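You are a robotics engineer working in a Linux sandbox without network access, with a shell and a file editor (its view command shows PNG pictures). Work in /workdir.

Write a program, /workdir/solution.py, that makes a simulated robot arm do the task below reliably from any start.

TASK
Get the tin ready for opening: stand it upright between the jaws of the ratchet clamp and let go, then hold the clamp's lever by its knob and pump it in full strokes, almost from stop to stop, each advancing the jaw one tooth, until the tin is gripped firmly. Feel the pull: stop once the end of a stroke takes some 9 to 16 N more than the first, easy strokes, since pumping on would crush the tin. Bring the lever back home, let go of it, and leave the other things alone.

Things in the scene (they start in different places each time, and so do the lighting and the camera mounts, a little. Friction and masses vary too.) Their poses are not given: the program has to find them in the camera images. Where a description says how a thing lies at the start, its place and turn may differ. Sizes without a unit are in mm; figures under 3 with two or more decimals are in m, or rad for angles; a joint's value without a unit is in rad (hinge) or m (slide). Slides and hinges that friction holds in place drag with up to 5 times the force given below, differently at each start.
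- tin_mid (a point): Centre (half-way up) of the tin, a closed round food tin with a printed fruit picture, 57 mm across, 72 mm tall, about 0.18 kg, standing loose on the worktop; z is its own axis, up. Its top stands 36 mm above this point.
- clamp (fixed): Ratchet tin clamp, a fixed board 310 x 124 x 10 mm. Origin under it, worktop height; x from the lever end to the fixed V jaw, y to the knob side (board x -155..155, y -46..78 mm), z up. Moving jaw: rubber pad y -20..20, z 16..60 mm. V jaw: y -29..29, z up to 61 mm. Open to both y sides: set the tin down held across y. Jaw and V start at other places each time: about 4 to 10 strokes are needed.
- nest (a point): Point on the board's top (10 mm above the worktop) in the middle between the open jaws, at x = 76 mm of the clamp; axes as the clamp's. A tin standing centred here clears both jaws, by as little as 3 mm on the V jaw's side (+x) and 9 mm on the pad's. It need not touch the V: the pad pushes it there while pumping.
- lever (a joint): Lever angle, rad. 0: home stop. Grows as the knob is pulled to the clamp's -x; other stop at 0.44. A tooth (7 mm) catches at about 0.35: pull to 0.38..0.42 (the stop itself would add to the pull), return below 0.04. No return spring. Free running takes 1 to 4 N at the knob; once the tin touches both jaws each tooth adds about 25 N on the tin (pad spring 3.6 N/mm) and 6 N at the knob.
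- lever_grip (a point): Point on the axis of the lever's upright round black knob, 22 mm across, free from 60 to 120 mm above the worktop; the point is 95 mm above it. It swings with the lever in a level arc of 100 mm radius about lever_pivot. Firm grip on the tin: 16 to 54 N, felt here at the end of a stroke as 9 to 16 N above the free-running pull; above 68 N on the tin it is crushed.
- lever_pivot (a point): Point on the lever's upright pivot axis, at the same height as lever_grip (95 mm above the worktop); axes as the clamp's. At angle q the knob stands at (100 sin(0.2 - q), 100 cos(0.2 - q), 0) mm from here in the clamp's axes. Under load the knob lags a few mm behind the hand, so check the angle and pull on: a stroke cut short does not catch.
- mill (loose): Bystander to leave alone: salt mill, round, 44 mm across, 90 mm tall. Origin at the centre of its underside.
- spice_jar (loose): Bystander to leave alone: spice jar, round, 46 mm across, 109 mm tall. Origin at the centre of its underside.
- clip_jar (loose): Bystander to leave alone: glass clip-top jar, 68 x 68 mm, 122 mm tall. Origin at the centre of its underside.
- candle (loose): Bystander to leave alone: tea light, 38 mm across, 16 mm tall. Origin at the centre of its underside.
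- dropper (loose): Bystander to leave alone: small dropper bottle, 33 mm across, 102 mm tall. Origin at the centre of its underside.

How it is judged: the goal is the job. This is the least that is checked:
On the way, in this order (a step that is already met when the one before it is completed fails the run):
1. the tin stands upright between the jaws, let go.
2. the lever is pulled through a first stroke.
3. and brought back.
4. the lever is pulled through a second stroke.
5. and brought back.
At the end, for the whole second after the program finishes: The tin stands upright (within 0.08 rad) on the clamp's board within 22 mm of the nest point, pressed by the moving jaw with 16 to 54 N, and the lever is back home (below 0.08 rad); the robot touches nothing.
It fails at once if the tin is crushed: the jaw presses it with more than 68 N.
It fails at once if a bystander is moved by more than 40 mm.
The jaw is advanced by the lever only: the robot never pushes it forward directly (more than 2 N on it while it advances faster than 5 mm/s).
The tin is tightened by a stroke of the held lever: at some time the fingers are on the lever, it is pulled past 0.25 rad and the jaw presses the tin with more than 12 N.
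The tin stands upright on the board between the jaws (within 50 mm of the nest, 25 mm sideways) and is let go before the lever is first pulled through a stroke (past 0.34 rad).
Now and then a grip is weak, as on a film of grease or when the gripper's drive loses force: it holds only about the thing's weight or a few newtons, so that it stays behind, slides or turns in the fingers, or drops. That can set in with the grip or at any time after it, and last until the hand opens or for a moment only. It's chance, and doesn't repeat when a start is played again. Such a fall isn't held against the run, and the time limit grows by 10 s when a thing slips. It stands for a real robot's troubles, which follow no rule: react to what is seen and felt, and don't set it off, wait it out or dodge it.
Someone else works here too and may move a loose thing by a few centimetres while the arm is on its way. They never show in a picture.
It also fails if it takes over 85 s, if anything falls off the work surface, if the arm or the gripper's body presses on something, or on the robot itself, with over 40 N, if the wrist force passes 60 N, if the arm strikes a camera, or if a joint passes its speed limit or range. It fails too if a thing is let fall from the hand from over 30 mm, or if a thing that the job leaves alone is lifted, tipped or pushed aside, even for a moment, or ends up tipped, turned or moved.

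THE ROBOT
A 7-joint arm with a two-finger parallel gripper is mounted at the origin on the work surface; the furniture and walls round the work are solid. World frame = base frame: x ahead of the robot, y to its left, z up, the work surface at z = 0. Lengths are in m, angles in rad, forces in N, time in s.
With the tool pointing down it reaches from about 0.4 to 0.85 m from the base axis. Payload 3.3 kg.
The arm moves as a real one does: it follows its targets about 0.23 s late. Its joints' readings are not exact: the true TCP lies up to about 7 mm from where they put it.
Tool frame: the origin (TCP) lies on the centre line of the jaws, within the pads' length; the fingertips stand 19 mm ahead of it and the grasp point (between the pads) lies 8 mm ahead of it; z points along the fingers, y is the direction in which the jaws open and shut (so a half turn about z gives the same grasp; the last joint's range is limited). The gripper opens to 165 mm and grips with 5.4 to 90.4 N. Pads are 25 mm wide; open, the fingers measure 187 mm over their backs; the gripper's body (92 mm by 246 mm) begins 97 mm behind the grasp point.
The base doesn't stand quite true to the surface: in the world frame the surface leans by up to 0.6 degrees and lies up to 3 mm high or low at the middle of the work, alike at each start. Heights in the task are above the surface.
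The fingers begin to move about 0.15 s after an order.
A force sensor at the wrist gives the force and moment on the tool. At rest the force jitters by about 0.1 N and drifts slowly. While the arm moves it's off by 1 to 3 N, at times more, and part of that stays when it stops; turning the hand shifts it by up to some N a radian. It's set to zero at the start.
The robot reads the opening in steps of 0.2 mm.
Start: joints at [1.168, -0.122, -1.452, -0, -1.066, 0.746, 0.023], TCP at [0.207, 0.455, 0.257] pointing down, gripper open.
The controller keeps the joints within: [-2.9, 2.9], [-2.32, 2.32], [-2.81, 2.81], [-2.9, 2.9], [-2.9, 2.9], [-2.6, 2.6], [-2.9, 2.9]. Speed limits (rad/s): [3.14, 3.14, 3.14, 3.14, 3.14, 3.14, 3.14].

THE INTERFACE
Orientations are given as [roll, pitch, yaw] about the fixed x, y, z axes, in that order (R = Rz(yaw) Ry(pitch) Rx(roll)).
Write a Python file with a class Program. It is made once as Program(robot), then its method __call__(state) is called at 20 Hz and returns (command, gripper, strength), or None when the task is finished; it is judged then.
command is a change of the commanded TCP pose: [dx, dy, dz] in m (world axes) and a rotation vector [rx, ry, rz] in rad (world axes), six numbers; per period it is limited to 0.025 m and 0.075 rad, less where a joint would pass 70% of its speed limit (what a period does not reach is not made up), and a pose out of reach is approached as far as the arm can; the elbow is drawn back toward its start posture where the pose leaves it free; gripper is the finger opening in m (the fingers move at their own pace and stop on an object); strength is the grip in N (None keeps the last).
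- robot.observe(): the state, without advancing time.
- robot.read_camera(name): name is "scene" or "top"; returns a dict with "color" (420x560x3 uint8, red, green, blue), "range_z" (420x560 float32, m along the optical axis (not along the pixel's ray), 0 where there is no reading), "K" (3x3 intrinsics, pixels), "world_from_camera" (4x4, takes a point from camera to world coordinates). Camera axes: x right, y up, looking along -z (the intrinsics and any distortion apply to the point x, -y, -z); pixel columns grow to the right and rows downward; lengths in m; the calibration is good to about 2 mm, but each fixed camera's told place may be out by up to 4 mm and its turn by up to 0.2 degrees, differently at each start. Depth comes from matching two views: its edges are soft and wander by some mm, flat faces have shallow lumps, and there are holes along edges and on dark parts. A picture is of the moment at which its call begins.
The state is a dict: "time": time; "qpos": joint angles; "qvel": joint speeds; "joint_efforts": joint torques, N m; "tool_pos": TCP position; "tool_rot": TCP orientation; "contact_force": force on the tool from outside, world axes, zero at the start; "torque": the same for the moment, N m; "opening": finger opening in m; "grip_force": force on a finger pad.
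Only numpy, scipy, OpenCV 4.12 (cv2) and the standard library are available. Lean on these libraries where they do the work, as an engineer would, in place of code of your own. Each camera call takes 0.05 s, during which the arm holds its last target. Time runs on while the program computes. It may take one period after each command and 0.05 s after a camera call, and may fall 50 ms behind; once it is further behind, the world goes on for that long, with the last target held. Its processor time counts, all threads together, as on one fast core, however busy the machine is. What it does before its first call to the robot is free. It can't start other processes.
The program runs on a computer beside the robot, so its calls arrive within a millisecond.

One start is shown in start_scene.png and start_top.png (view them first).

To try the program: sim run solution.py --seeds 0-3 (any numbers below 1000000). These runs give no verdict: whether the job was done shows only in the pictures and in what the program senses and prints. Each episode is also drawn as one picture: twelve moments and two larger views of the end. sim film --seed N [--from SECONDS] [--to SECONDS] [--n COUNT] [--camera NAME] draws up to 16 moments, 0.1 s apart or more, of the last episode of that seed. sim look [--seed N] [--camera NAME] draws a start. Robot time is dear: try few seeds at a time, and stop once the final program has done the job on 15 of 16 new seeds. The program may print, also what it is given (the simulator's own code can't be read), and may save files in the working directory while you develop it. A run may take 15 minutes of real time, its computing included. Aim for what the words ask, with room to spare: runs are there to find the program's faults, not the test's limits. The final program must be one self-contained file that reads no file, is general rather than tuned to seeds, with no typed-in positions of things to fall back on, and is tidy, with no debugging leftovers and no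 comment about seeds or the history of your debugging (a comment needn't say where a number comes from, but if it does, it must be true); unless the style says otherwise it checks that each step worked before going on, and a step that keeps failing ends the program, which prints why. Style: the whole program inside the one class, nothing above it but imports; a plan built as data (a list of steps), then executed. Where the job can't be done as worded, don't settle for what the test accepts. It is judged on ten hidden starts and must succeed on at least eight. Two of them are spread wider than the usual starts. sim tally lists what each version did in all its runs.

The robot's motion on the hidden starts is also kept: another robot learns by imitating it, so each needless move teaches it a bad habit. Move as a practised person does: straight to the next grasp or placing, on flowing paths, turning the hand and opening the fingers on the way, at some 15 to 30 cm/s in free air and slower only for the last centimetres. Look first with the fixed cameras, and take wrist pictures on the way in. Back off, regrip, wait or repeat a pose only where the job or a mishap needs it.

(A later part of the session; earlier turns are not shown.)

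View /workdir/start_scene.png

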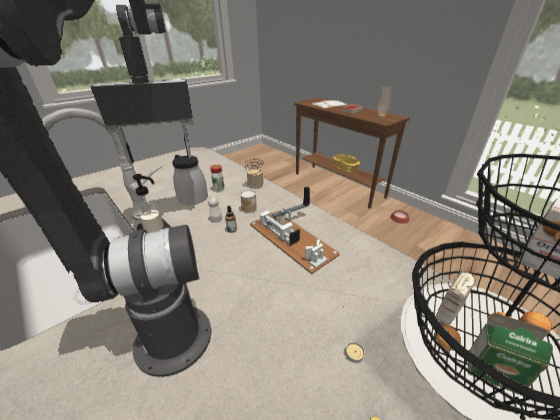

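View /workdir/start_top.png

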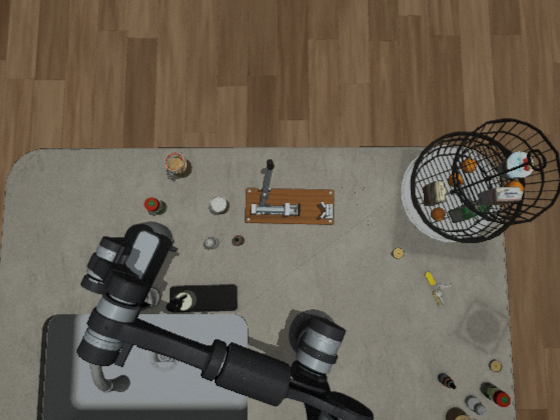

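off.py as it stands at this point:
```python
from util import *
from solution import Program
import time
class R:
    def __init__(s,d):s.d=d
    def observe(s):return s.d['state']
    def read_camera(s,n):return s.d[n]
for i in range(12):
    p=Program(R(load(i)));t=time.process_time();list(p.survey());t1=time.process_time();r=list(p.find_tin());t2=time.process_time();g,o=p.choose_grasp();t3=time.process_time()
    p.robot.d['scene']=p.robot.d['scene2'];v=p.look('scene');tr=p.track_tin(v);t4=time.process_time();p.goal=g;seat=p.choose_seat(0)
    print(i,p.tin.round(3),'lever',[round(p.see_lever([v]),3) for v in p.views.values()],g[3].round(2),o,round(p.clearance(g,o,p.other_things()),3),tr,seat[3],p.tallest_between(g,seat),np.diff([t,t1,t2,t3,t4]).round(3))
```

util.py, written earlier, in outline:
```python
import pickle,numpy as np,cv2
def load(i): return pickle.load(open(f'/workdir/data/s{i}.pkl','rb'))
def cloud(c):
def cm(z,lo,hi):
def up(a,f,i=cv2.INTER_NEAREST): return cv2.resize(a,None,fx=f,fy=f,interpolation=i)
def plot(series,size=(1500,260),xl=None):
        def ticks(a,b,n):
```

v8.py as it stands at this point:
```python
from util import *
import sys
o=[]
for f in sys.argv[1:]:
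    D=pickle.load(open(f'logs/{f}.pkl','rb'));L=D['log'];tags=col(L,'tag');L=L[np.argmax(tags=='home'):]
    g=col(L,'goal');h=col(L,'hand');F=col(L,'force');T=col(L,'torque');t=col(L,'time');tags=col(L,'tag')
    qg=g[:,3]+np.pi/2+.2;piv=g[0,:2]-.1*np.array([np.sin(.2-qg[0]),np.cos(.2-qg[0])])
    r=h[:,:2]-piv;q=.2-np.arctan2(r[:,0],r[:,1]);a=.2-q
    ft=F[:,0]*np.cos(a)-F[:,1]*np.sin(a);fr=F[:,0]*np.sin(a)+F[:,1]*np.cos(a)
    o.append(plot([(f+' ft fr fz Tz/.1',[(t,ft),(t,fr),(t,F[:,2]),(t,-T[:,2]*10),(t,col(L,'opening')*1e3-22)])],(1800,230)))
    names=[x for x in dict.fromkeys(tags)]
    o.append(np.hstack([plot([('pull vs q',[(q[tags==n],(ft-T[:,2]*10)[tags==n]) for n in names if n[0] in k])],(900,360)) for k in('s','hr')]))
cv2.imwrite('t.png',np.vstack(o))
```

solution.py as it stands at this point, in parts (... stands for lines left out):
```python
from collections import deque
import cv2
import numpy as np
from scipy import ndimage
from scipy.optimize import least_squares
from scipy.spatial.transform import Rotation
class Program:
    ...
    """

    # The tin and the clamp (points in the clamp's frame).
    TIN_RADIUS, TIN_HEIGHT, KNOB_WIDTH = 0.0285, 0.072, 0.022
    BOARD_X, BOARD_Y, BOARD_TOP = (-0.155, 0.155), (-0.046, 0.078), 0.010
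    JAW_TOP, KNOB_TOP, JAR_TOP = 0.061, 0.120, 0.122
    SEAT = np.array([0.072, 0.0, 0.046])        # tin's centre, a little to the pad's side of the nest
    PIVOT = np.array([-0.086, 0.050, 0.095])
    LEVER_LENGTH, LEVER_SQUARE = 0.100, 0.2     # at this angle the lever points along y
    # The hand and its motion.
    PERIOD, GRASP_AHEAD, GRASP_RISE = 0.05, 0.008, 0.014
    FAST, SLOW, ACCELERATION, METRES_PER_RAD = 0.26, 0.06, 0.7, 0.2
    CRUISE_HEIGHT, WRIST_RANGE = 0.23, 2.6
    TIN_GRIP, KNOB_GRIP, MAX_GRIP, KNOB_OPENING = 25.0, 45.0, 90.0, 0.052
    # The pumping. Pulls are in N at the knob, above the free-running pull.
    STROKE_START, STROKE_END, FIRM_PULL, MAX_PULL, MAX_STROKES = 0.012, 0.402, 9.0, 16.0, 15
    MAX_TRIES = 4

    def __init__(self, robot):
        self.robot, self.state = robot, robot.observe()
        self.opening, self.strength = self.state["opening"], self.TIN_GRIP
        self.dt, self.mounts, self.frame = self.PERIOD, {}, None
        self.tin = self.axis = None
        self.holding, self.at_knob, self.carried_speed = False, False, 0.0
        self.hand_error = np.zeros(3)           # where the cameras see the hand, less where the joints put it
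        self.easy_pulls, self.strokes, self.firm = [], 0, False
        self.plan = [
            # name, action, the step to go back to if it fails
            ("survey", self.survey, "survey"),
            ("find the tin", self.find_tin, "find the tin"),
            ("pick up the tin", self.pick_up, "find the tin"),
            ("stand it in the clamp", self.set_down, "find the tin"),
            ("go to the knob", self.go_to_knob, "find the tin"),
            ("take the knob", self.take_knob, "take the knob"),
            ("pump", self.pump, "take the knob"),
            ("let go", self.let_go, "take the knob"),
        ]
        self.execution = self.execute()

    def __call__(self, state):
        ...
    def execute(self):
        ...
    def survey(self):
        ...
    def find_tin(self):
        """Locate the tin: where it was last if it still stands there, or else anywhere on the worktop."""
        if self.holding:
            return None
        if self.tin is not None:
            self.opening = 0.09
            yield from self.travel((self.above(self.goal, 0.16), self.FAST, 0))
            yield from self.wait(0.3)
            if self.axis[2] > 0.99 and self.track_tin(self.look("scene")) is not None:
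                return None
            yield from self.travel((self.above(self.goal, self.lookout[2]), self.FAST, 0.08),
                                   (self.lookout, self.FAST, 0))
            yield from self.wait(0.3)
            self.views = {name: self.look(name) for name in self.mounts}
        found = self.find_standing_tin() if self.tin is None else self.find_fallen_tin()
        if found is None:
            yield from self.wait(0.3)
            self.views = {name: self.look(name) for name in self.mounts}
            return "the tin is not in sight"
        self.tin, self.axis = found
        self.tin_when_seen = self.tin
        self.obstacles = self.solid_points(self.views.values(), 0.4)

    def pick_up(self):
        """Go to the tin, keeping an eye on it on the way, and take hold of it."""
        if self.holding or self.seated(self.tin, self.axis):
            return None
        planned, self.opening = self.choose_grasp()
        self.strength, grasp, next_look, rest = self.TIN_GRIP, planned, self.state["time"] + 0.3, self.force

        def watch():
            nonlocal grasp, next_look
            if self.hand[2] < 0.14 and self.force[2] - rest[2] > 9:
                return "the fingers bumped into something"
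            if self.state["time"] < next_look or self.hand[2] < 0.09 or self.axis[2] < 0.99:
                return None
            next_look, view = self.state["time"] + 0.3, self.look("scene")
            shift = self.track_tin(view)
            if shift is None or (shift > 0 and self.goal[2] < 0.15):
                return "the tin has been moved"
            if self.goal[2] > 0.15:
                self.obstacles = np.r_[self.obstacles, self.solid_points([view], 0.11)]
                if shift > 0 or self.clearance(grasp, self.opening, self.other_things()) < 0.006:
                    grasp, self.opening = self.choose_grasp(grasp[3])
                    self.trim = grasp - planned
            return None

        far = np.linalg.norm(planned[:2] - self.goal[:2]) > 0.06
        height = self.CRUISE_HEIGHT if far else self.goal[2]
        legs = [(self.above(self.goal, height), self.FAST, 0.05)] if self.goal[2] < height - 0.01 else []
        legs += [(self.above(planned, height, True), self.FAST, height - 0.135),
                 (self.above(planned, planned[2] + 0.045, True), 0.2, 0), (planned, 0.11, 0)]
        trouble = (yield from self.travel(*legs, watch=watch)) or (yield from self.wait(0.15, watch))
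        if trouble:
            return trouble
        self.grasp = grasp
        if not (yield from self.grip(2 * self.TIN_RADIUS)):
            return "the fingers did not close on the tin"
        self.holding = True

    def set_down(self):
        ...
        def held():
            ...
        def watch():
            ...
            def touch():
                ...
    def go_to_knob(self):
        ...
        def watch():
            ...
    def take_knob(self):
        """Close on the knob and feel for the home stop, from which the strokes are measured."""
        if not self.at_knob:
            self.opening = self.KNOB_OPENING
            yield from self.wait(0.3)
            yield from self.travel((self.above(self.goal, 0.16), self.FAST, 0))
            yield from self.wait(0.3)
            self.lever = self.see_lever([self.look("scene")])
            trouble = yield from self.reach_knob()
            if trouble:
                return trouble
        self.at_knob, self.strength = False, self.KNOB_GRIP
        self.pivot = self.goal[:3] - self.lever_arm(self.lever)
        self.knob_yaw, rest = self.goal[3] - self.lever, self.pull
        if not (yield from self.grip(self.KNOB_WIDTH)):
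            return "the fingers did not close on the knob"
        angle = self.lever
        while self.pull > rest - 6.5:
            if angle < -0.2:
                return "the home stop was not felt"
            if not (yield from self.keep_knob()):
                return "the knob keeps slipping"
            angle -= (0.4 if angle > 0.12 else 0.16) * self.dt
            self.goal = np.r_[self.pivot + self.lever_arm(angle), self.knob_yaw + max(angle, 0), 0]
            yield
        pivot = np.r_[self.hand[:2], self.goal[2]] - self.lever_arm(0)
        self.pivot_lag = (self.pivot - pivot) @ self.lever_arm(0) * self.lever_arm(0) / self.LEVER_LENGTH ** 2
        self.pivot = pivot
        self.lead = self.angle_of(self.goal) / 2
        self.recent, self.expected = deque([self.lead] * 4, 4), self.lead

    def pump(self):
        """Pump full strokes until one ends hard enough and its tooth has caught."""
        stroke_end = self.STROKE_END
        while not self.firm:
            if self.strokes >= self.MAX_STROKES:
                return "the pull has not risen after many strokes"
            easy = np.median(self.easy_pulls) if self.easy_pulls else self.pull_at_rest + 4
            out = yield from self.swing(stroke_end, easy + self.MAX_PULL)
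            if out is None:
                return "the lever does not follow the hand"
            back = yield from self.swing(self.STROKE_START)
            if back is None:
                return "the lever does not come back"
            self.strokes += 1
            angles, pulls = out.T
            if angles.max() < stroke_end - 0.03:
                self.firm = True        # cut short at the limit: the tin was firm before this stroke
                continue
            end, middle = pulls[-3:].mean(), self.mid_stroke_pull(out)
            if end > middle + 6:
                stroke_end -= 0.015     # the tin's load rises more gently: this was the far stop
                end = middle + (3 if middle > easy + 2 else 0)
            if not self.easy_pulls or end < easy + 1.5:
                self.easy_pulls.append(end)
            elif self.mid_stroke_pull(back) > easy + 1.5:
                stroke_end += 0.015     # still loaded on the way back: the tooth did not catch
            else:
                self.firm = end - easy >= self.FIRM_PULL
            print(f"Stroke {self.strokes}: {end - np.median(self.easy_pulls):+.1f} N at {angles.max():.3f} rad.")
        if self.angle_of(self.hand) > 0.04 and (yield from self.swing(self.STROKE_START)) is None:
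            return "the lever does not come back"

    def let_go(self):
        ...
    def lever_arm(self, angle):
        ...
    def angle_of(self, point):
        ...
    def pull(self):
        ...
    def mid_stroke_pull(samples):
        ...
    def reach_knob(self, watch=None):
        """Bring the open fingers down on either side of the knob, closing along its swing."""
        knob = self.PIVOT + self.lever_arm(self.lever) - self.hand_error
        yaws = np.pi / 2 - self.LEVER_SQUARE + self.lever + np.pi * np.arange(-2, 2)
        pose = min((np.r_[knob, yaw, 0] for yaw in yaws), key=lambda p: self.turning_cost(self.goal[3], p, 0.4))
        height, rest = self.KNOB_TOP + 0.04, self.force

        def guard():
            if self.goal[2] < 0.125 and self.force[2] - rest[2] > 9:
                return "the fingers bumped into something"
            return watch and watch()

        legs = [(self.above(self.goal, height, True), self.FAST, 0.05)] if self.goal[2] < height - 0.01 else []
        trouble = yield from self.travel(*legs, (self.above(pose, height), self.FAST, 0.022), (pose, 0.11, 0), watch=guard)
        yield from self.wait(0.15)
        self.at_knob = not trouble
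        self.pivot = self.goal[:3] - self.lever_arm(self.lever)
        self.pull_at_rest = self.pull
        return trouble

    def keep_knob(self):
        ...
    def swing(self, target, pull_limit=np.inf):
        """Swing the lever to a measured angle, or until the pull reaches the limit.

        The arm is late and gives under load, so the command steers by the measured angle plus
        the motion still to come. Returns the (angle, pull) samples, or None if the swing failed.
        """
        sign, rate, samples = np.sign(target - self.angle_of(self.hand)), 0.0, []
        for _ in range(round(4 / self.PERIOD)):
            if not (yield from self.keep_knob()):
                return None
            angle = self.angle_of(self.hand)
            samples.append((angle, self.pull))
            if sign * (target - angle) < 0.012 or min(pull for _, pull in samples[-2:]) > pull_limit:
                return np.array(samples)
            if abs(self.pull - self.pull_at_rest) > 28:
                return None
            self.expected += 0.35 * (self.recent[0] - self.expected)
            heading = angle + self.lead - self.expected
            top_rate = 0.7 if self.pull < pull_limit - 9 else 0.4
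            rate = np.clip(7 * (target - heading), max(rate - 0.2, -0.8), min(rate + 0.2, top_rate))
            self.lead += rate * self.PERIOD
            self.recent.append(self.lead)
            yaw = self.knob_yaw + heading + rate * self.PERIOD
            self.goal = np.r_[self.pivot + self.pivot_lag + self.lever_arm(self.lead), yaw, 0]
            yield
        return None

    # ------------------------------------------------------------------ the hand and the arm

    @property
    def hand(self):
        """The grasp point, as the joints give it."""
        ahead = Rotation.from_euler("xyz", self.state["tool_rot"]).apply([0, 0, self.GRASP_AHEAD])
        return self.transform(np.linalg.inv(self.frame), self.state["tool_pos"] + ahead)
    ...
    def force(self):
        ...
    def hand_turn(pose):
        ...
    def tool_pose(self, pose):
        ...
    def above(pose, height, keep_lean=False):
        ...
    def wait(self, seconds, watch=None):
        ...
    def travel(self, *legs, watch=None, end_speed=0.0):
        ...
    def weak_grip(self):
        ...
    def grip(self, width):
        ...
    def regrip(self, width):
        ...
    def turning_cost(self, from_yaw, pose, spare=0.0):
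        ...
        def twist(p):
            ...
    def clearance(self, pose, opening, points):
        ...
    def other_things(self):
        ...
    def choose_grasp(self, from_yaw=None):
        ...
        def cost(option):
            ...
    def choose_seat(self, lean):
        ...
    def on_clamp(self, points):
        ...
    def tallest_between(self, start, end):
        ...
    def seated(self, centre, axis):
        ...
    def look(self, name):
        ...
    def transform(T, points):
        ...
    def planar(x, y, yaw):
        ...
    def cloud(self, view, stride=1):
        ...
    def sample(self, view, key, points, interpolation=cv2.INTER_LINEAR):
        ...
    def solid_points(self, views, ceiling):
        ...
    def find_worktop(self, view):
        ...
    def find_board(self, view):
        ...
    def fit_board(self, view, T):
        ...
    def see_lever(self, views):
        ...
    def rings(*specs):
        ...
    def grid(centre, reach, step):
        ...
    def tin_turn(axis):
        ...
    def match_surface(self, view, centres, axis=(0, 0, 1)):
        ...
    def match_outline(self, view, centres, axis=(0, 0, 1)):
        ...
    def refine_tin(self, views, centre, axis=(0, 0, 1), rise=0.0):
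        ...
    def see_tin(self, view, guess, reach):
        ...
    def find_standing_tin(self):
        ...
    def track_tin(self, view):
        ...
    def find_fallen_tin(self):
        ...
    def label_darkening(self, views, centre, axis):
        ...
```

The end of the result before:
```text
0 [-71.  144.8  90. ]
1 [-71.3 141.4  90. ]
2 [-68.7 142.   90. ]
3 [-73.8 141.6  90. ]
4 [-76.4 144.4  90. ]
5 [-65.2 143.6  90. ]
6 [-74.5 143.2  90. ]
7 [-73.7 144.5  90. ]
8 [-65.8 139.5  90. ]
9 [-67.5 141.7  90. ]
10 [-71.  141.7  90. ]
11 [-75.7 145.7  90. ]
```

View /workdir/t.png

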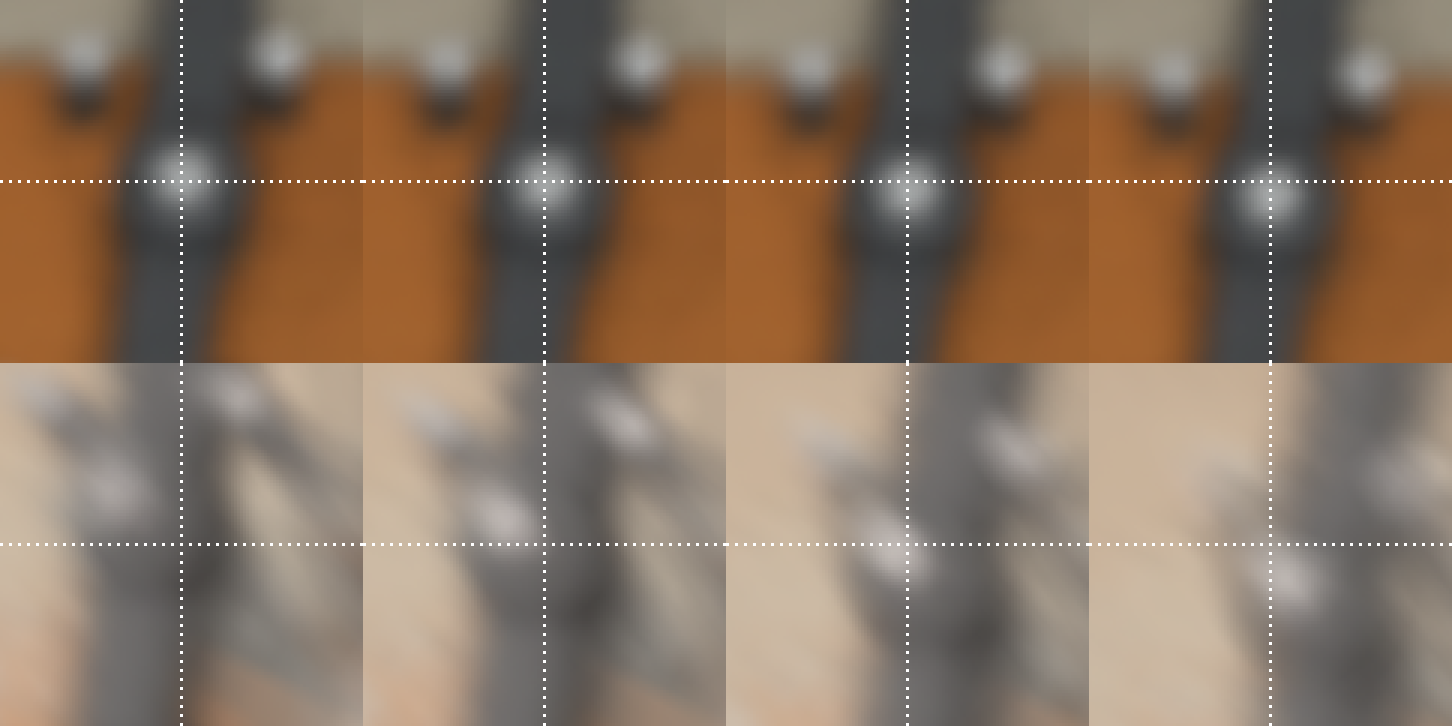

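```bash
cd /workdir; sed -i 's/\[-0.086, 0.050, 0.095\]/[-0.0855, 0.046, 0.095]/' solution.py; OMP_NUM_THREADS=1 python3 off.py | cut -c1-75; rm logs/*; cat solution.py harness.txt > dev.py; time sim run dev.py --seeds 0-3
```

```text
0 [-0.406 -0.194  0.036] lever [np.float64(0.065), np.float64(0.024)] 0.0 0
1 [-0.258  0.065  0.036] lever [np.float64(0.062), np.float64(0.075)] -0.47
2 [-0.472 -0.089  0.036] lever [np.float64(0.038), np.float64(0.034)] -0.47
3 [-0.386 -0.049  0.036] lever [np.float64(0.092), np.float64(0.09)] -0.47 
4 [-0.499 -0.01   0.036] lever [np.float64(0.117), np.float64(0.104)] -0.16
5 [-0.257 -0.083  0.036] lever [np.float64(0.004), np.float64(0.0)] 0.0 0.0
6 [-0.291  0.037  0.036] lever [np.float64(0.095), np.float64(0.092)] -0.63
7 [-0.245 -0.225  0.036] lever [np.float64(0.091), np.float64(0.06)] 0.0 0.
8 [-0.325 -0.015  0.036] lever [np.float64(0.012), np.float64(0.029)] -0.31
9 [-0.469  0.074  0.036] lever [np.float64(0.018), np.float64(0.02)] -0.47 
10 [-0.418 -0.117  0.036] lever [np.float64(0.052), np.float64(0.093)] -0.1
11 [-0.219 -0.219  0.036] lever [np.float64(0.112), np.float64(0.072)] 0.0 
seed 0: ran (37.67 s, 0.07 s of it while the program computed)
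  peaks (forces smoothed over 0.04 s; joint_speed as a share of its limit): {'wrist_N': 25.52, 'joint_speed': 0.44}
  printed:
      > survey 0.0
        lever 0.052
      > find the tin 0.0
      > pick up the tin 0.0
        grasp [-0.407 -0.192  0.05   0.     0.   ] 0.09 clear 0.03
      > stand it in the clamp 3.12
        regrip 3.77 0.057102 11.277637928724289
    'stand it in the clamp' failed at 4.5 s: the grip went weak. Back to 'find the tin'.
      > find the tin 4.52
      > pick up the tin 4.52
      > stand it in the clamp 4.52
        see 6.87 [2.  1.6 1.1] 0.82
        see 7.07 [0.1 0.5 1.6] 0.82
      > go to the knob 9.22
        see 10.37 [-0.1 -3.   0. ] 0.73
      > take the knob 12.02
      > pump 12.82
    Stroke 1: +0.0 N at 0.390 rad.
    Stroke 2: +0.1 N at 0.390 rad.
    Stroke 3: +2.6 N at 0.390 rad.
    Stroke 4: +8.5 N at 0.390 rad.
    Stroke 5: +14.0 N at 0.391 rad.
      > let go 35.07
        lever 0.0
    Done: the tin is held firmly after 5 strokes and the lever is home.
    /workdir/logs/507_-80 pivot [-0.0907  0.0472  0.095 ] [0.    0.001 0.   ]
seed 1: ran (33.76 s, 0.06 s of it while the program computed)
  peaks (forces smoothed over 0.04 s; joint_speed as a share of its limit): {'wrist_N': 13.43, 'joint_speed': 0.46}
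  printed:
      > survey 0.0
        lever 0.069
      > find the tin 0.0
      > pick up the tin 0.0
        grasp [-0.26   0.067  0.05  -0.471  0.   ] 0.09 clear 0.038
      > stand it in the clamp 3.16
        see 4.91 [-0.4 -7.1  6.3] 0.64
        see 5.11 [-0.3 -5.   3.5] 0.63
      > go to the knob 7.21
        see 8.36 [ 3.  -1.4  0. ] 0.71
      > take the knob 10.01
      > pump 11.16
    Stroke 1: +0.0 N at 0.390 rad.
    Stroke 2: -0.2 N at 0.390 rad.
    Stroke 3: +0.1 N at 0.393 rad.
    Stroke 4: +0.2 N at 0.392 rad.
    Stroke 5: +0.0 N at 0.391 rad.
    Stroke 6: +1.0 N at 0.391 rad.
    Stroke 7: +4.3 N at 0.390 rad.
    Stroke 8: +10.0 N at 0.390 rad.
      > let go 31.16
        lever 0.03
    Done: the tin is held firmly after 8 strokes and the lever is home.
    /workdir/logs/520_109 pivot [-0.087   0.0536  0.095 ] [ 0.    -0.006  0.   ]
seed 2: ran (35.97 s, 0.07 s of it while the program computed)
  peaks (forces smoothed over 0.04 s; joint_speed as a share of its limit): {'wrist_N': 20.53, 'joint_speed': 0.46}; upsets: ['tin was moved 19 mm at 1.6 s']
  printed:
      > survey 0.0
        lever 0.037
      > find the tin 0.0
      > pick up the tin 0.0
        grasp [-0.472 -0.089  0.05   0.     0.   ] 0.09 clear 0.022
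        track 1.87 0.019535933406705713 [-0.473 -0.092  0.158]
    'pick up the tin' failed at 1.9 s: the tin has been moved. Back to 'find the tin'.
      > find the tin 1.87
      > pick up the tin 2.77
        grasp [-0.468 -0.07   0.05   0.     0.   ] 0.09 clear 0.038
      > stand it in the clamp 4.37
        see 6.82 [-0.8  0.4  1.2] 0.67
        see 7.02 [ 0.2 -1.6  1.7] 0.77
      > go to the knob 9.12
        see 10.27 [ 0.5 -1.9 -0. ] 0.67
      > take the knob 11.92
      > pump 12.82
    Stroke 1: +0.0 N at 0.390 rad.
    Stroke 2: +0.0 N at 0.390 rad.
    Stroke 3: +0.2 N at 0.391 rad.
    Stroke 4: +1.2 N at 0.390 rad.
    Stroke 5: +7.5 N at 0.390 rad.
    Stroke 6: +13.5 N at 0.390 rad.
      > let go 33.37
        lever 0.016
    Done: the tin is held firmly after 6 strokes and the lever is home.
    /workdir/logs/544_-49 pivot [-0.0878  0.0482  0.095 ] [ 0.     -0.0006  0.    ]
seed 3: ran (39.87 s, 0.07 s of it while the program computed)
  peaks (forces smoothed over 0.04 s; joint_speed as a share of its limit): {'wrist_N': 15.0, 'joint_speed': 0.47}; upsets: ['tin was moved 25 mm at 0.6 s']
  printed:
      > survey 0.0
        lever 0.092
      > find the tin 0.0
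      > pick up the tin 0.0
        grasp [-0.387 -0.049  0.05  -0.471  0.   ] 0.09 clear 0.026
        track 0.62 0.026010148456258705 [-0.46  -0.192  0.247]
        grasp [-0.411 -0.057  0.05  -0.157  0.   ] 0.09 clear 0.03
      > stand it in the clamp 2.62
        see 5.07 [-4.4 -3.2  3.5] 0.53
        see 5.27 [-4.9 -3.8  4.4] 0.49
        see 5.47 [-4.7 -6.2  5.5] 0.49
      > go to the knob 7.67
        see 8.82 [ 0.8 -1.7  0. ] 0.7
      > take the knob 10.47
      > pump 11.42
    Stroke 1: +0.0 N at 0.391 rad.
    Stroke 2: +0.3 N at 0.390 rad.
    Stroke 3: +0.0 N at 0.391 rad.
    Stroke 4: +0.1 N at 0.391 rad.
    Stroke 5: +0.4 N at 0.391 rad.
    Stroke 6: +0.2 N at 0.391 rad.
    Stroke 7: +0.0 N at 0.390 rad.
    Stroke 8: +4.7 N at 0.390 rad.
    Stroke 9: +10.2 N at 0.391 rad.
      > let go 37.27
        lever 0.033
    Done: the tin is held firmly after 9 strokes and the lever is home.
    /workdir/logs/498_19 pivot [-0.0913  0.0522  0.095 ] [ 0.     -0.0038  0.    ]
seed 0 drawn, picture: /workdir/pics/film_21_0.png
seed 1 drawn, picture: /workdir/pics/film_21_1.png
seed 2 drawn, picture: /workdir/pics/film_21_2.png
seed 3 drawn, picture: /workdir/pics/film_21_3.png
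4 run

real	1m55.851s
user	0m0.044s
sys	0m0.004s
```

```bash
cd /workdir; cat > v8.py <<'E'
from util import *
import sys
o=[]
for f in sys.argv[1:]:
    D=pickle.load(open(f'logs/{f}.pkl','rb'));L=D['log'];tags=col(L,'tag');L=L[np.argmax(tags=='take the knob'):]
    g=col(L,'goal');h=col(L,'hand');F=col(L,'force');T=col(L,'torque');t=col(L,'time');q=col(L,'q')
    o.append(plot([(f+' q, cmd, yaw',[(t,q),(t,q[0]-(g[:,0]-g[0,0])*10),(t,g[:,3]-g[0,3]+q[0])]),('pull fx fy fz Tz',[(t,col(L,'pull')),(t,F[:,0]),(t,F[:,1]),(t,F[:,2]),(t,-T[:,2]*10)])],(1800,250)))
cv2.imwrite('t.png',np.vstack(o))
E
python3 v8.py 507_-80 544_-49 498_19
```

View /workdir/t.png

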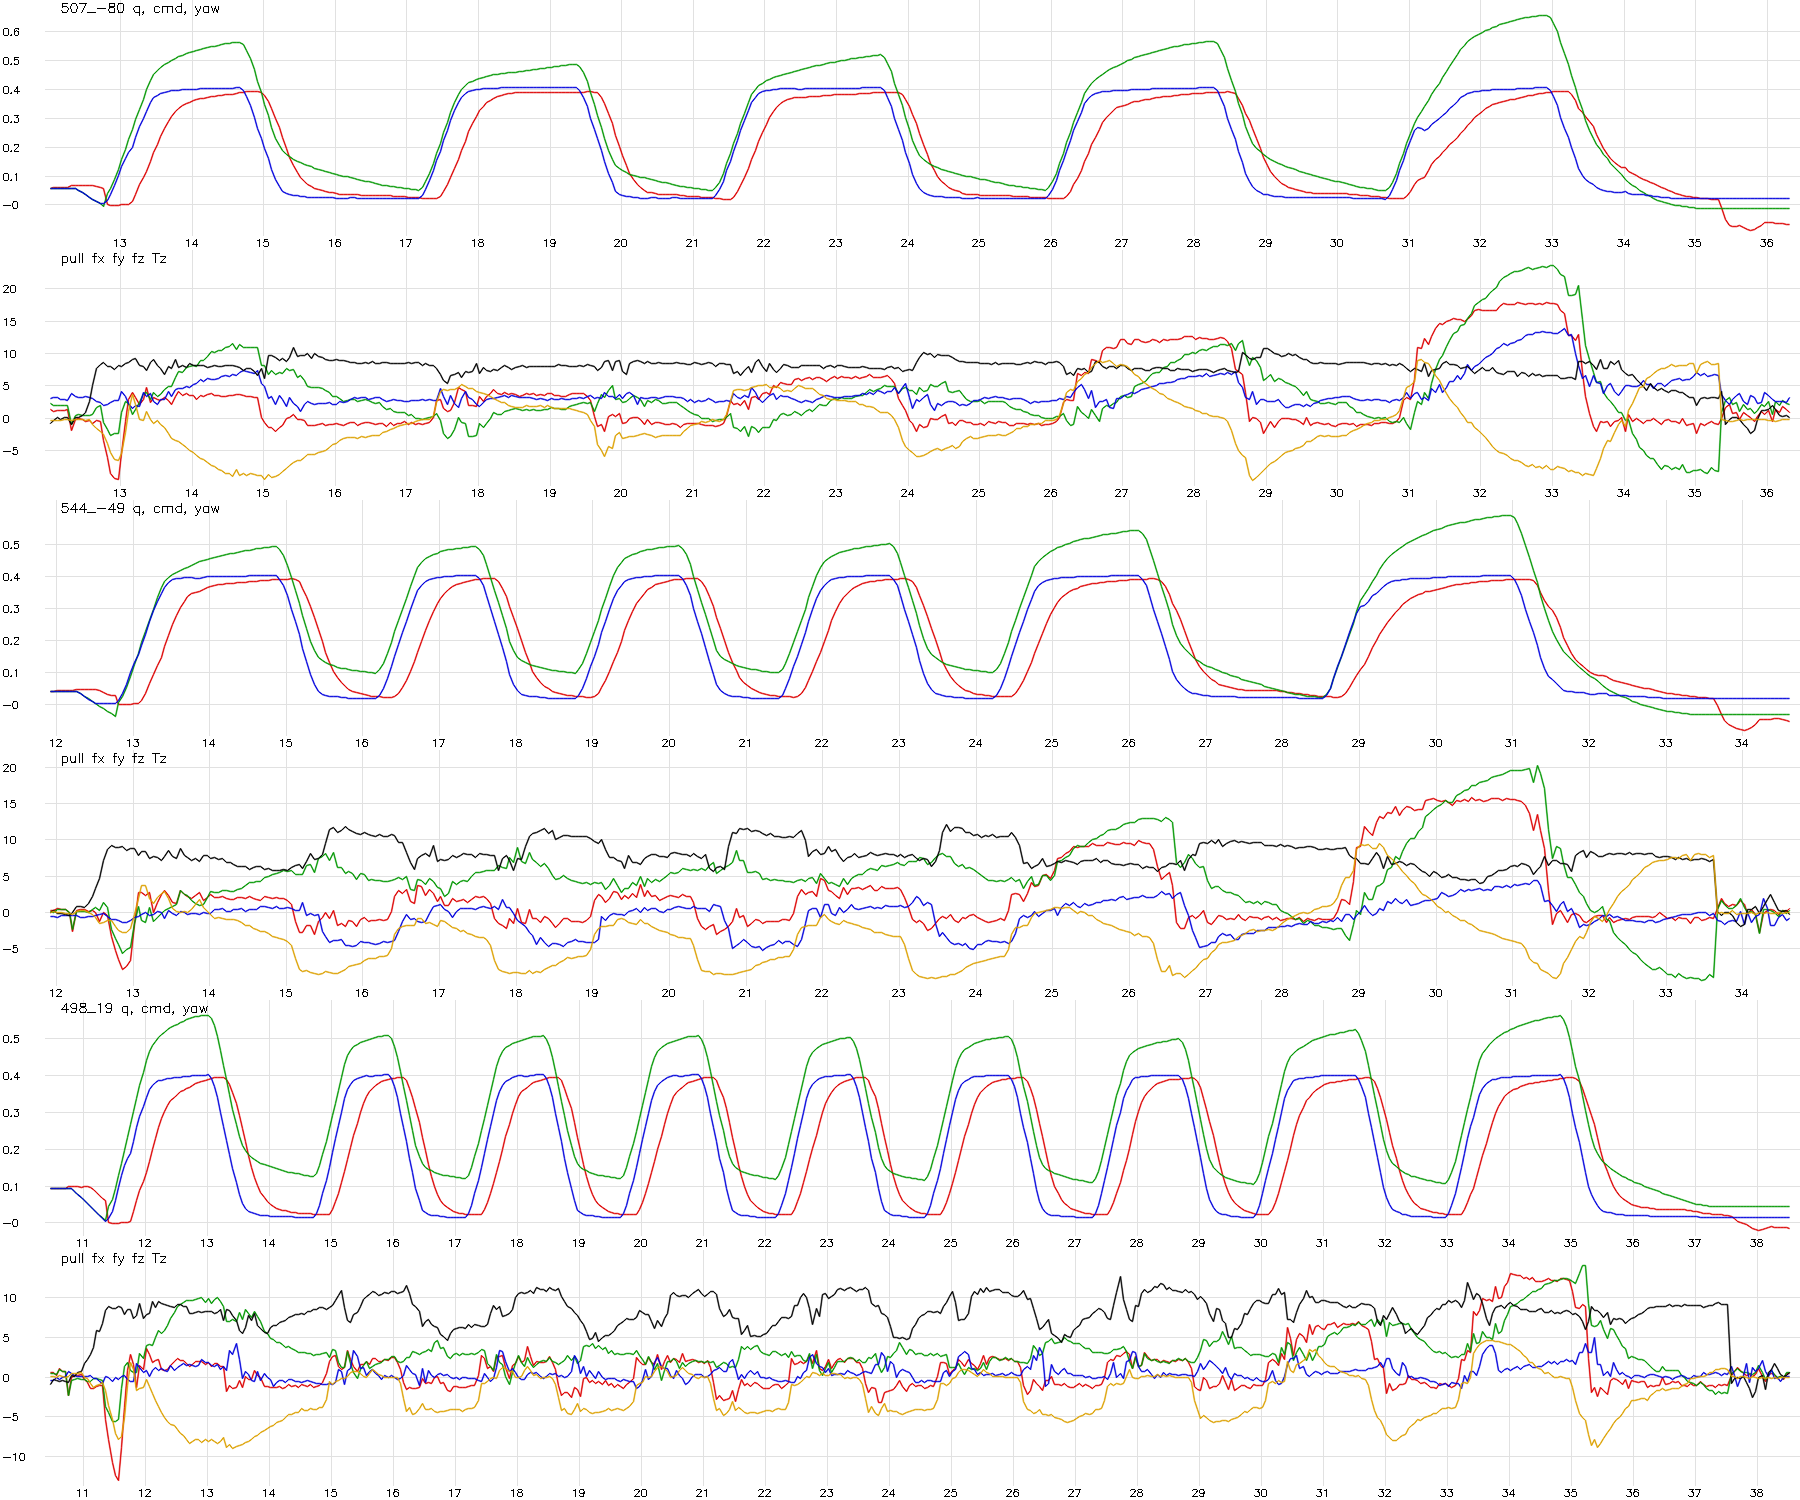

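```bash
cd /workdir; python3 - <<'E'
s=open('solution.py').read()
def rep(a,b):
    global s
    assert s.count(a)==1,(s.count(a),a)
    s=s.replace(a,b)
a=s.index("        self.at_knob, self.strength = False, self.KNOB_GRIP");b=s.index("    def pump(self)")
s=s[:a]+'''        self.at_knob, self.strength = False, self.KNOB_GRIP
        self.pivot = self.arc_centre = self.goal[:3] - self.lever_arm(self.lever)
        self.lead, self.knob_yaw = self.lever, self.goal[3] - self.lever
        self.pull_at_rest, self.force_at_rest = self.pull, self.force
        if not (yield from self.grip(self.KNOB_WIDTH)):
            return "the fingers did not close on the knob"
        self.recent, self.expected = deque([self.lead] * 4, 4), self.lead
        while self.pull > self.pull_at_rest - 7:
            if self.lead < -0.2:
                return "the home stop was not felt"
            if not (yield from self.keep_knob()):
                return "the knob keeps slipping"
            self.steer_lever(-0.4 if self.lead > 0.15 else -0.18)
            yield
        self.pivot = self.hand - self.lever_arm(0)

'''+s[b:]
a=s.index("            self.expected += 0.35");b=s.index("    # ------------------------------------------------------------------ the hand and")
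s=s[:a]+'''            to_go = sign * (target - angle - (self.lead - self.expected))
            top_rate = 0.8 if self.pull < pull_limit - 9 else 0.45
            rate = np.clip(8 * to_go + 0.04, 0, min(rate + 0.25, top_rate))
            self.steer_lever(sign * rate)
            yield
        return None

    def steer_lever(self, rate):
        """Move the command along the knob's arc, turning the hand with it and giving way to side loads."""
        self.expected += 0.35 * (self.recent[0] - self.expected)    # the arm answers some periods late, then eases in
        self.lead += rate * self.PERIOD
        self.recent.append(self.lead)
        outward, load = self.lever_arm(self.lead) / self.LEVER_LENGTH, self.force - self.force_at_rest
        self.arc_centre = self.arc_centre + 1.5e-5 * (outward * (load @ outward) + [0, 0, load[2]])
        self.knob_yaw += 0.001 * self.state["torque"][2]
        self.goal = np.r_[self.arc_centre + self.lever_arm(self.lead), self.knob_yaw + self.lead, 0]

'''+s[b:]
rep('''        self.pivot = self.goal[:3] - self.lever_arm(self.lever)
        self.pull_at_rest = self.pull
''','')
rep('''        if self.holding:
            return None
        if self.tin is not None:''','''        if self.holding or self.located:
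            return None
        if self.tin is not None:''')
rep("self.holding, self.at_knob, self.carried_speed = False, False, 0.0","self.located = self.holding = self.at_knob = False\n        self.carried_speed = 0.0")
rep('''        if self.holding or self.seated(self.tin, self.axis):
            return None
''','''        self.located = False
        if self.holding or self.seated(self.tin, self.axis):
            return None
''')
rep('''                return "the tin has been moved"''','''                self.located = shift is not None
                return "the tin has been moved"''')
rep("height = self.CRUISE_HEIGHT if far else self.goal[2]","height = self.CRUISE_HEIGHT if far else max(self.goal[2], 0.15)")
open('solution.py','w').write(s)
E
cat solution.py harness.txt > dev.py; time sim run dev.py --seeds 0,2,7,8 | grep -v "^ *>"; python3 v8.py 507_-80 544_-49 510_-62
```

View /workdir/t.png

```text
seed 0: ran (23.82 s, 0.07 s of it while the program computed)
  peaks (forces smoothed over 0.04 s; joint_speed as a share of its limit): {'wrist_N': 11.32, 'joint_speed': 0.44}
  printed:
        lever 0.052
        grasp [-0.407 -0.192  0.05   0.     0.   ] 0.09 clear 0.03
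        see 5.47 [1.1 0.9 2. ] 0.77
        see 5.72 [ 0.7 -0.7  2.2] 0.86
        see 8.92 [ 0.2 -2.9  0. ] 0.67
    Stroke 1: +0.0 N at 0.390 rad.
    Stroke 2: -0.0 N at 0.393 rad.
    Stroke 3: +2.7 N at 0.391 rad.
    Stroke 4: +9.3 N at 0.394 rad.
        lever 0.0
    Done: the tin is held firmly after 4 strokes and the lever is home.
    /workdir/logs/507_-80 pivot [-0.0906  0.0481  0.0981] [0.     0.0001 0.    ]
seed 2: ran (29.75 s)
  peaks (forces smoothed over 0.04 s; joint_speed as a share of its limit): {'wrist_N': 9.33, 'joint_speed': 0.46}; upsets: ['tin was moved 19 mm at 1.5 s']
  printed:
        lever 0.037
        grasp [-0.472 -0.089  0.05   0.     0.   ] 0.09 clear 0.022
        track 1.8 0.019977018364440293 [-0.473 -0.091  0.159]
    'pick up the tin' failed at 1.8 s: the tin has been moved. Back to 'find the tin'.
        grasp [-0.469 -0.069  0.05   0.     0.   ] 0.09 clear 0.038
        see 5.95 [ 0.  -0.2  1.2] 0.74
        see 6.15 [ 1.9 -1.5  2.2] 0.77
        see 9.4 [ 2.2 -4.1  0. ] 0.74
    Stroke 1: +0.0 N at 0.390 rad.
    Stroke 2: -0.0 N at 0.391 rad.
    Stroke 3: +0.5 N at 0.393 rad.
    Stroke 4: +1.2 N at 0.391 rad.
    Stroke 5: +7.5 N at 0.393 rad.
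    Stroke 6: +13.8 N at 0.391 rad.
        lever 0.016
    Done: the tin is held firmly after 6 strokes and the lever is home.
    /workdir/logs/544_-49 pivot [-0.0878  0.0484  0.098 ] [ 0.     -0.0009  0.    ]
seed 7: ran (33.65 s, 0.05 s of it while the program computed)
  peaks (forces smoothed over 0.04 s; joint_speed as a share of its limit): {'wrist_N': 9.09, 'joint_speed': 0.44}
  printed:
        lever 0.082
        grasp [-0.246 -0.225  0.05   0.     0.   ] 0.09 clear 0.03
        see 4.8 [-1.3 -1.2  5.1] 0.86
        see 5.0 [-1.6 -0.4  2.4] 0.84
        see 8.2 [-1.7  0.1  0. ] 0.75
    Stroke 1: +0.0 N at 0.392 rad.
    Stroke 2: +0.1 N at 0.392 rad.
    Stroke 3: +0.0 N at 0.393 rad.
    Stroke 4: +0.4 N at 0.392 rad.
    Stroke 5: +0.1 N at 0.391 rad.
    Stroke 6: +2.8 N at 0.390 rad.
    Stroke 7: +8.7 N at 0.390 rad.
    Stroke 8: +14.8 N at 0.392 rad.
        lever 0.0
    Done: the tin is held firmly after 8 strokes and the lever is home.
    /workdir/logs/510_-62 pivot [-0.0881  0.0484  0.098 ] [ 0.     -0.0008  0.    ]
seed 8: ran (26.45 s, 0.05 s of it while the program computed)
  peaks (forces smoothed over 0.04 s; joint_speed as a share of its limit): {'wrist_N': 11.89, 'joint_speed': 0.47}; upsets: ['tin was moved 16 mm at 1.2 s']
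  printed:
        lever 0.019
        grasp [-0.325 -0.015  0.05  -0.314  0.   ] 0.09 clear 0.024
        track 1.5 0.017384153081888384 [-0.327 -0.016  0.146]
    'pick up the tin' failed at 1.5 s: the tin has been moved. Back to 'find the tin'.
        grasp [-0.338 -0.004  0.05  -0.157  0.   ] 0.09 clear 0.024
        see 5.55 [-2.7 -0.8  4. ] 0.53
        see 5.75 [-0.6 -0.7  4.2] 0.62
        see 5.95 [ 1.  -2.8  6.2] 0.56
        see 9.35 [ 2.  -1.6  0. ] 0.77
    Stroke 1: +0.0 N at 0.391 rad.
    Stroke 2: -0.2 N at 0.391 rad.
    Stroke 3: -0.3 N at 0.393 rad.
    Stroke 4: +4.4 N at 0.390 rad.
    Stroke 5: +10.3 N at 0.391 rad.
        lever 0.03
    Done: the tin is held firmly after 5 strokes and the lever is home.
    /workdir/logs/469_100 pivot [-0.0892  0.0488  0.0981] [ 0.     -0.0008  0.    ]
seed 0 drawn, picture: /workdir/pics/film_25_0.png
seed 2 drawn, picture: /workdir/pics/film_25_2.png
seed 7 drawn, picture: /workdir/pics/film_25_7.png
seed 8 drawn, picture: /workdir/pics/film_25_8.png
4 run

real	1m59.487s
user	0m0.046s
sys	0m0.012s
```

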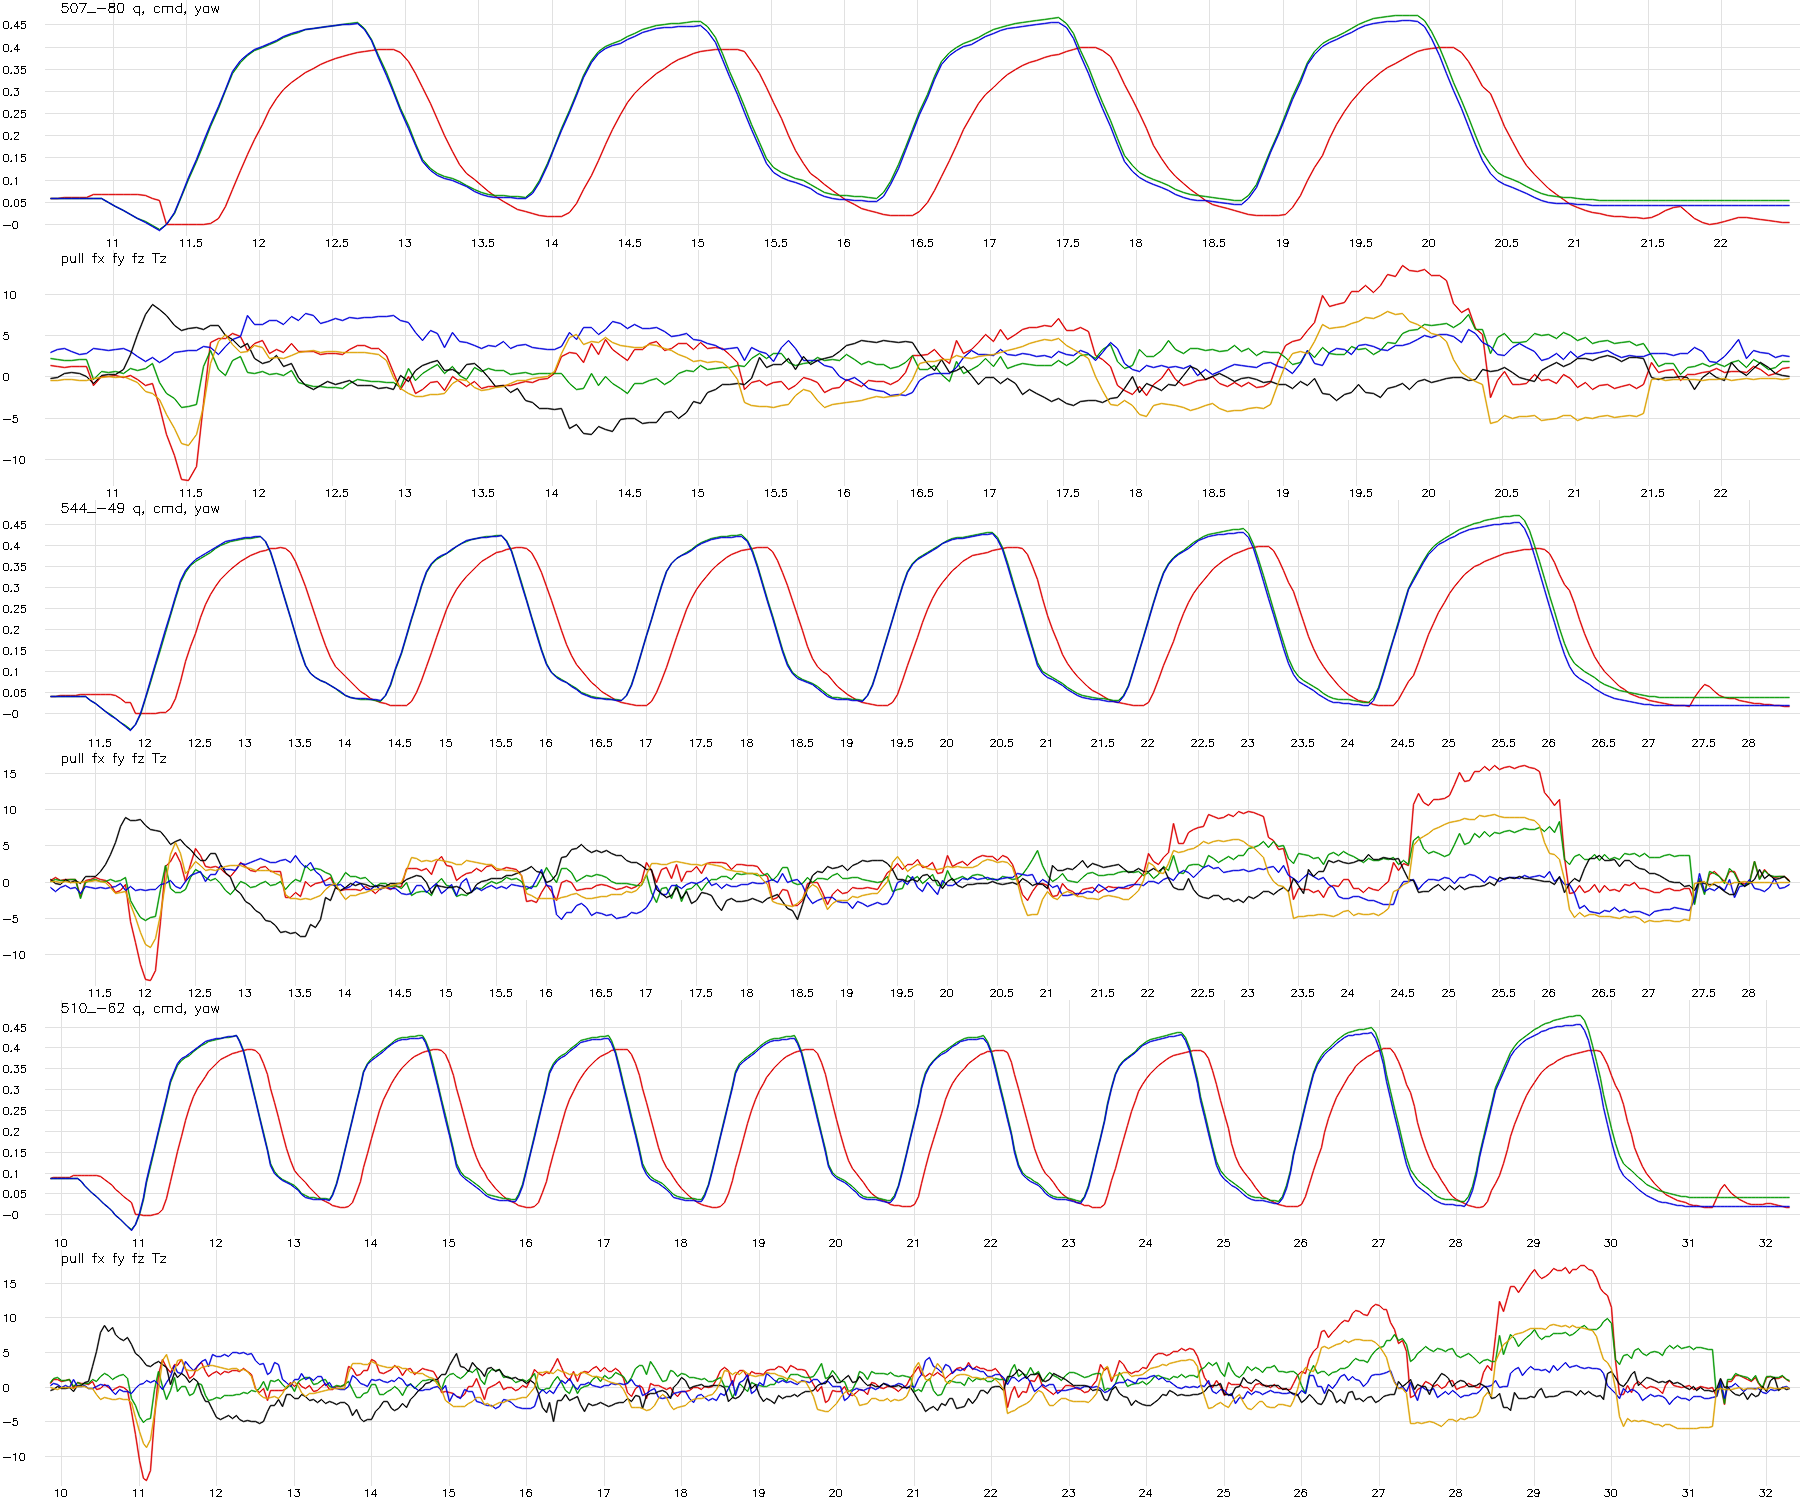

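```bash
cd /workdir; sed -i 's/= 0.012, 0.402, 9.0, 16.0, 15/= 0.012, 0.408, 8.3, 16.0, 15/; s/max(self.goal\[2\], 0.15)/max(self.goal[2], 0.14)/' solution.py
cat > mkdrop.py <<'E'
import sys
h=open('harness.txt').read().replace("        #HOOK\n",f'''        if s.tag=='stand it in the clamp' and not hasattr(s,'_d') and np.linalg.norm(s.goal[:2]-s.grasp[:2])>{sys.argv[1]}:
            s._d=st['time'];s.opening=.07;print('  DROP',s.hand.round(3))
        if hasattr(s,'_d') and .12<st['time']-s._d<.3 and s.opening==.07: s.opening=0.
        if s.tag=='take the knob': s.execution=iter(())
''').replace("    def regrip(s,w)","""    def find_fallen_tin(s):
        t=_tm.process_time();o=super().find_fallen_tin();print('    fallen',o,_tm.process_time()-t, o and s.label_darkening(list(s.views.values()),*o))
        _pk.dump((s.first_views,s.views,s.tin),open('/workdir/logs/fall_%d_%d.pkl'%(s.frame[0,3]*1e3,s.state['time']*10),'wb'));return o
    def regrip(s,w)""")
open('drop.py','w').write(open('solution.py').read()+h)
E
python3 mkdrop.py 0.06; time sim run drop.py --seeds 9,10,11,4
```

```text
seed 9: ran (15.76 s, 0.06 s of it while the program computed)
  peaks (forces smoothed over 0.04 s; joint_speed as a share of its limit): {'wrist_N': 9.39, 'joint_speed': 0.49}; upsets: ['tin was moved 22 mm at 1.5 s']
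  printed:
      > survey 0.0
        lever 0.019
      > find the tin 0.0
      > pick up the tin 0.0
        grasp [-0.468  0.074  0.05  -0.471  0.   ] 0.09 clear 0.04
        track 1.56 0.020730702337793942 [-0.479  0.054  0.201]
    'pick up the tin' failed at 1.6 s: the tin has been moved. Back to 'find the tin'.
      > find the tin 1.56
      > pick up the tin 1.56
        grasp [-0.463  0.054  0.05  -0.471  0.   ] 0.09 clear 0.03
      > stand it in the clamp 3.11
      DROP [-0.451  0.056  0.133]
    'stand it in the clamp' failed at 4.3 s: the tin slipped out of the fingers. Back to 'find the tin'.
      > find the tin 4.31
        track 4.86 0.07405213762713514 [-0.285  0.038  0.163]
      > pick up the tin 4.86
        grasp [-0.389  0.046  0.05  -0.157  0.   ] 0.09 clear 0.046
      > stand it in the clamp 7.16
        see 9.31 [-1.  -2.4  4.5] 0.6
        see 9.51 [-0.2 -2.   4.7] 0.56
      > go to the knob 11.61
        see 12.76 [-1.   0.5  0. ] 0.89
      > take the knob 14.41
    /workdir/logs/453_-115 pivot [-0.0855  0.0482  0.095 ] [ 0.     -0.0022  0.    ]
seed 10: ran (19.52 s, 0.32 s of it while the program computed)
  peaks (forces smoothed over 0.04 s; joint_speed as a share of its limit): {'wrist_N': 5.36, 'joint_speed': 0.46}
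  printed:
      > survey 0.0
        lever 0.058
      > find the tin 0.0
      > pick up the tin 0.0
        grasp [-0.416 -0.116  0.05  -0.157  0.   ] 0.09 clear 0.05
      > stand it in the clamp 3.01
      DROP [-0.406 -0.111  0.133]
    'stand it in the clamp' failed at 4.2 s: the tin slipped out of the fingers. Back to 'find the tin'.
      > find the tin 4.21
        track 4.76 None [-0.237 -0.072  0.163]
        fallen (array([-0.33654597, -0.09177667,  0.02779626]), array([0., 0., 1.])) 0.5038580400000001 0.013032749
      > pick up the tin 7.26
        grasp [-0.337 -0.092  0.042 -0.157  0.   ] 0.09 clear 0.044
      > stand it in the clamp 10.67
        see 12.72 [-0.5 -1.9  9.1] 0.56
        see 12.92 [-1.  -5.2 11.2] 0.66
      > go to the knob 15.37
        see 16.57 [ 0. -2.  0.] 0.75
      > take the knob 18.17
    /workdir/logs/516_-86 pivot [-0.0855  0.0495  0.095 ] [ 0.     -0.0035  0.    ]
seed 11: ran (21.2 s, 0.3 s of it while the program computed)
  peaks (forces smoothed over 0.04 s; joint_speed as a share of its limit): {'wrist_N': 7.36, 'joint_speed': 0.5}
  printed:
      > survey 0.0
        lever 0.1
      > find the tin 0.0
      > pick up the tin 0.0
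        grasp [-0.219 -0.218  0.05   0.     0.   ] 0.09 clear 0.061
      > stand it in the clamp 2.97
      DROP [-0.211 -0.208  0.132]
    'stand it in the clamp' failed at 4.2 s: the tin slipped out of the fingers. Back to 'find the tin'.
      > find the tin 4.17
        track 4.72 None [-0.071 -0.106  0.162]
        fallen (array([-0.21754525, -0.10601203,  0.02792614]), array([-7.66044443e-01,  6.42787610e-01,  1.66533454e-16])) 0.5020736719999999 -0.13326827
      > pick up the tin 7.37
        grasp [-0.228 -0.097  0.028 -0.698 -0.785] 0.09 clear 0.073
      > stand it in the clamp 11.3
        see 14.5 [ 3.5 -4.8  7. ] 0.85
        see 14.7 [ 4.8 -1.8  5.7] 0.85
      > go to the knob 17.05
        see 18.15 [ 5.1 -1.4  0. ] 0.68
      > take the knob 19.85
    /workdir/logs/476_-56 pivot [-0.0855  0.0493  0.095 ] [ 0.     -0.0033  0.    ]
seed 4: ran (20.82 s, 0.32 s of it while the program computed)
  peaks (forces smoothed over 0.04 s; joint_speed as a share of its limit): {'wrist_N': 8.87, 'joint_speed': 0.55}
  printed:
      > survey 0.0
        lever 0.111
      > find the tin 0.0
      > pick up the tin 0.0
        grasp [-0.501 -0.01   0.05  -0.157  0.   ] 0.09 clear 0.024
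      > stand it in the clamp 2.77
      DROP [-0.492 -0.007  0.185]
    'stand it in the clamp' failed at 4.2 s: the tin slipped out of the fingers. Back to 'find the tin'.
      > find the tin 4.17
        track 5.03 None [-0.322 -0.006  0.164]
        fallen (array([-0.35208604, -0.04923356,  0.02395233]), array([-6.42787610e-01,  7.66044443e-01,  1.52655666e-16])) 0.4779768990000002 -0.16163054
      > pick up the tin 7.22
        grasp [-0.361 -0.039  0.024 -0.873 -0.785] 0.078 clear 0.013
      > stand it in the clamp 10.57
        see 14.02 [ 1.1 -3.9  8.2] 0.82
        see 14.22 [-0.1 -4.8  9.2] 0.88
      > go to the knob 16.67
        see 17.82 [ 0. -3.  0.] 0.88
      > take the knob 19.47
    /workdir/logs/414_-95 pivot [-0.0855  0.0504  0.095 ] [ 0.     -0.0044  0.    ]
seed 4 drawn, picture: /workdir/pics/film_29_4.png
seed 9 drawn, picture: /workdir/pics/film_29_9.png
seed 10 drawn, picture: /workdir/pics/film_29_10.png
seed 11 drawn, picture: /workdir/pics/film_29_11.png
4 run

real	1m38.718s
user	0m0.034s
sys	0m0.019s
```

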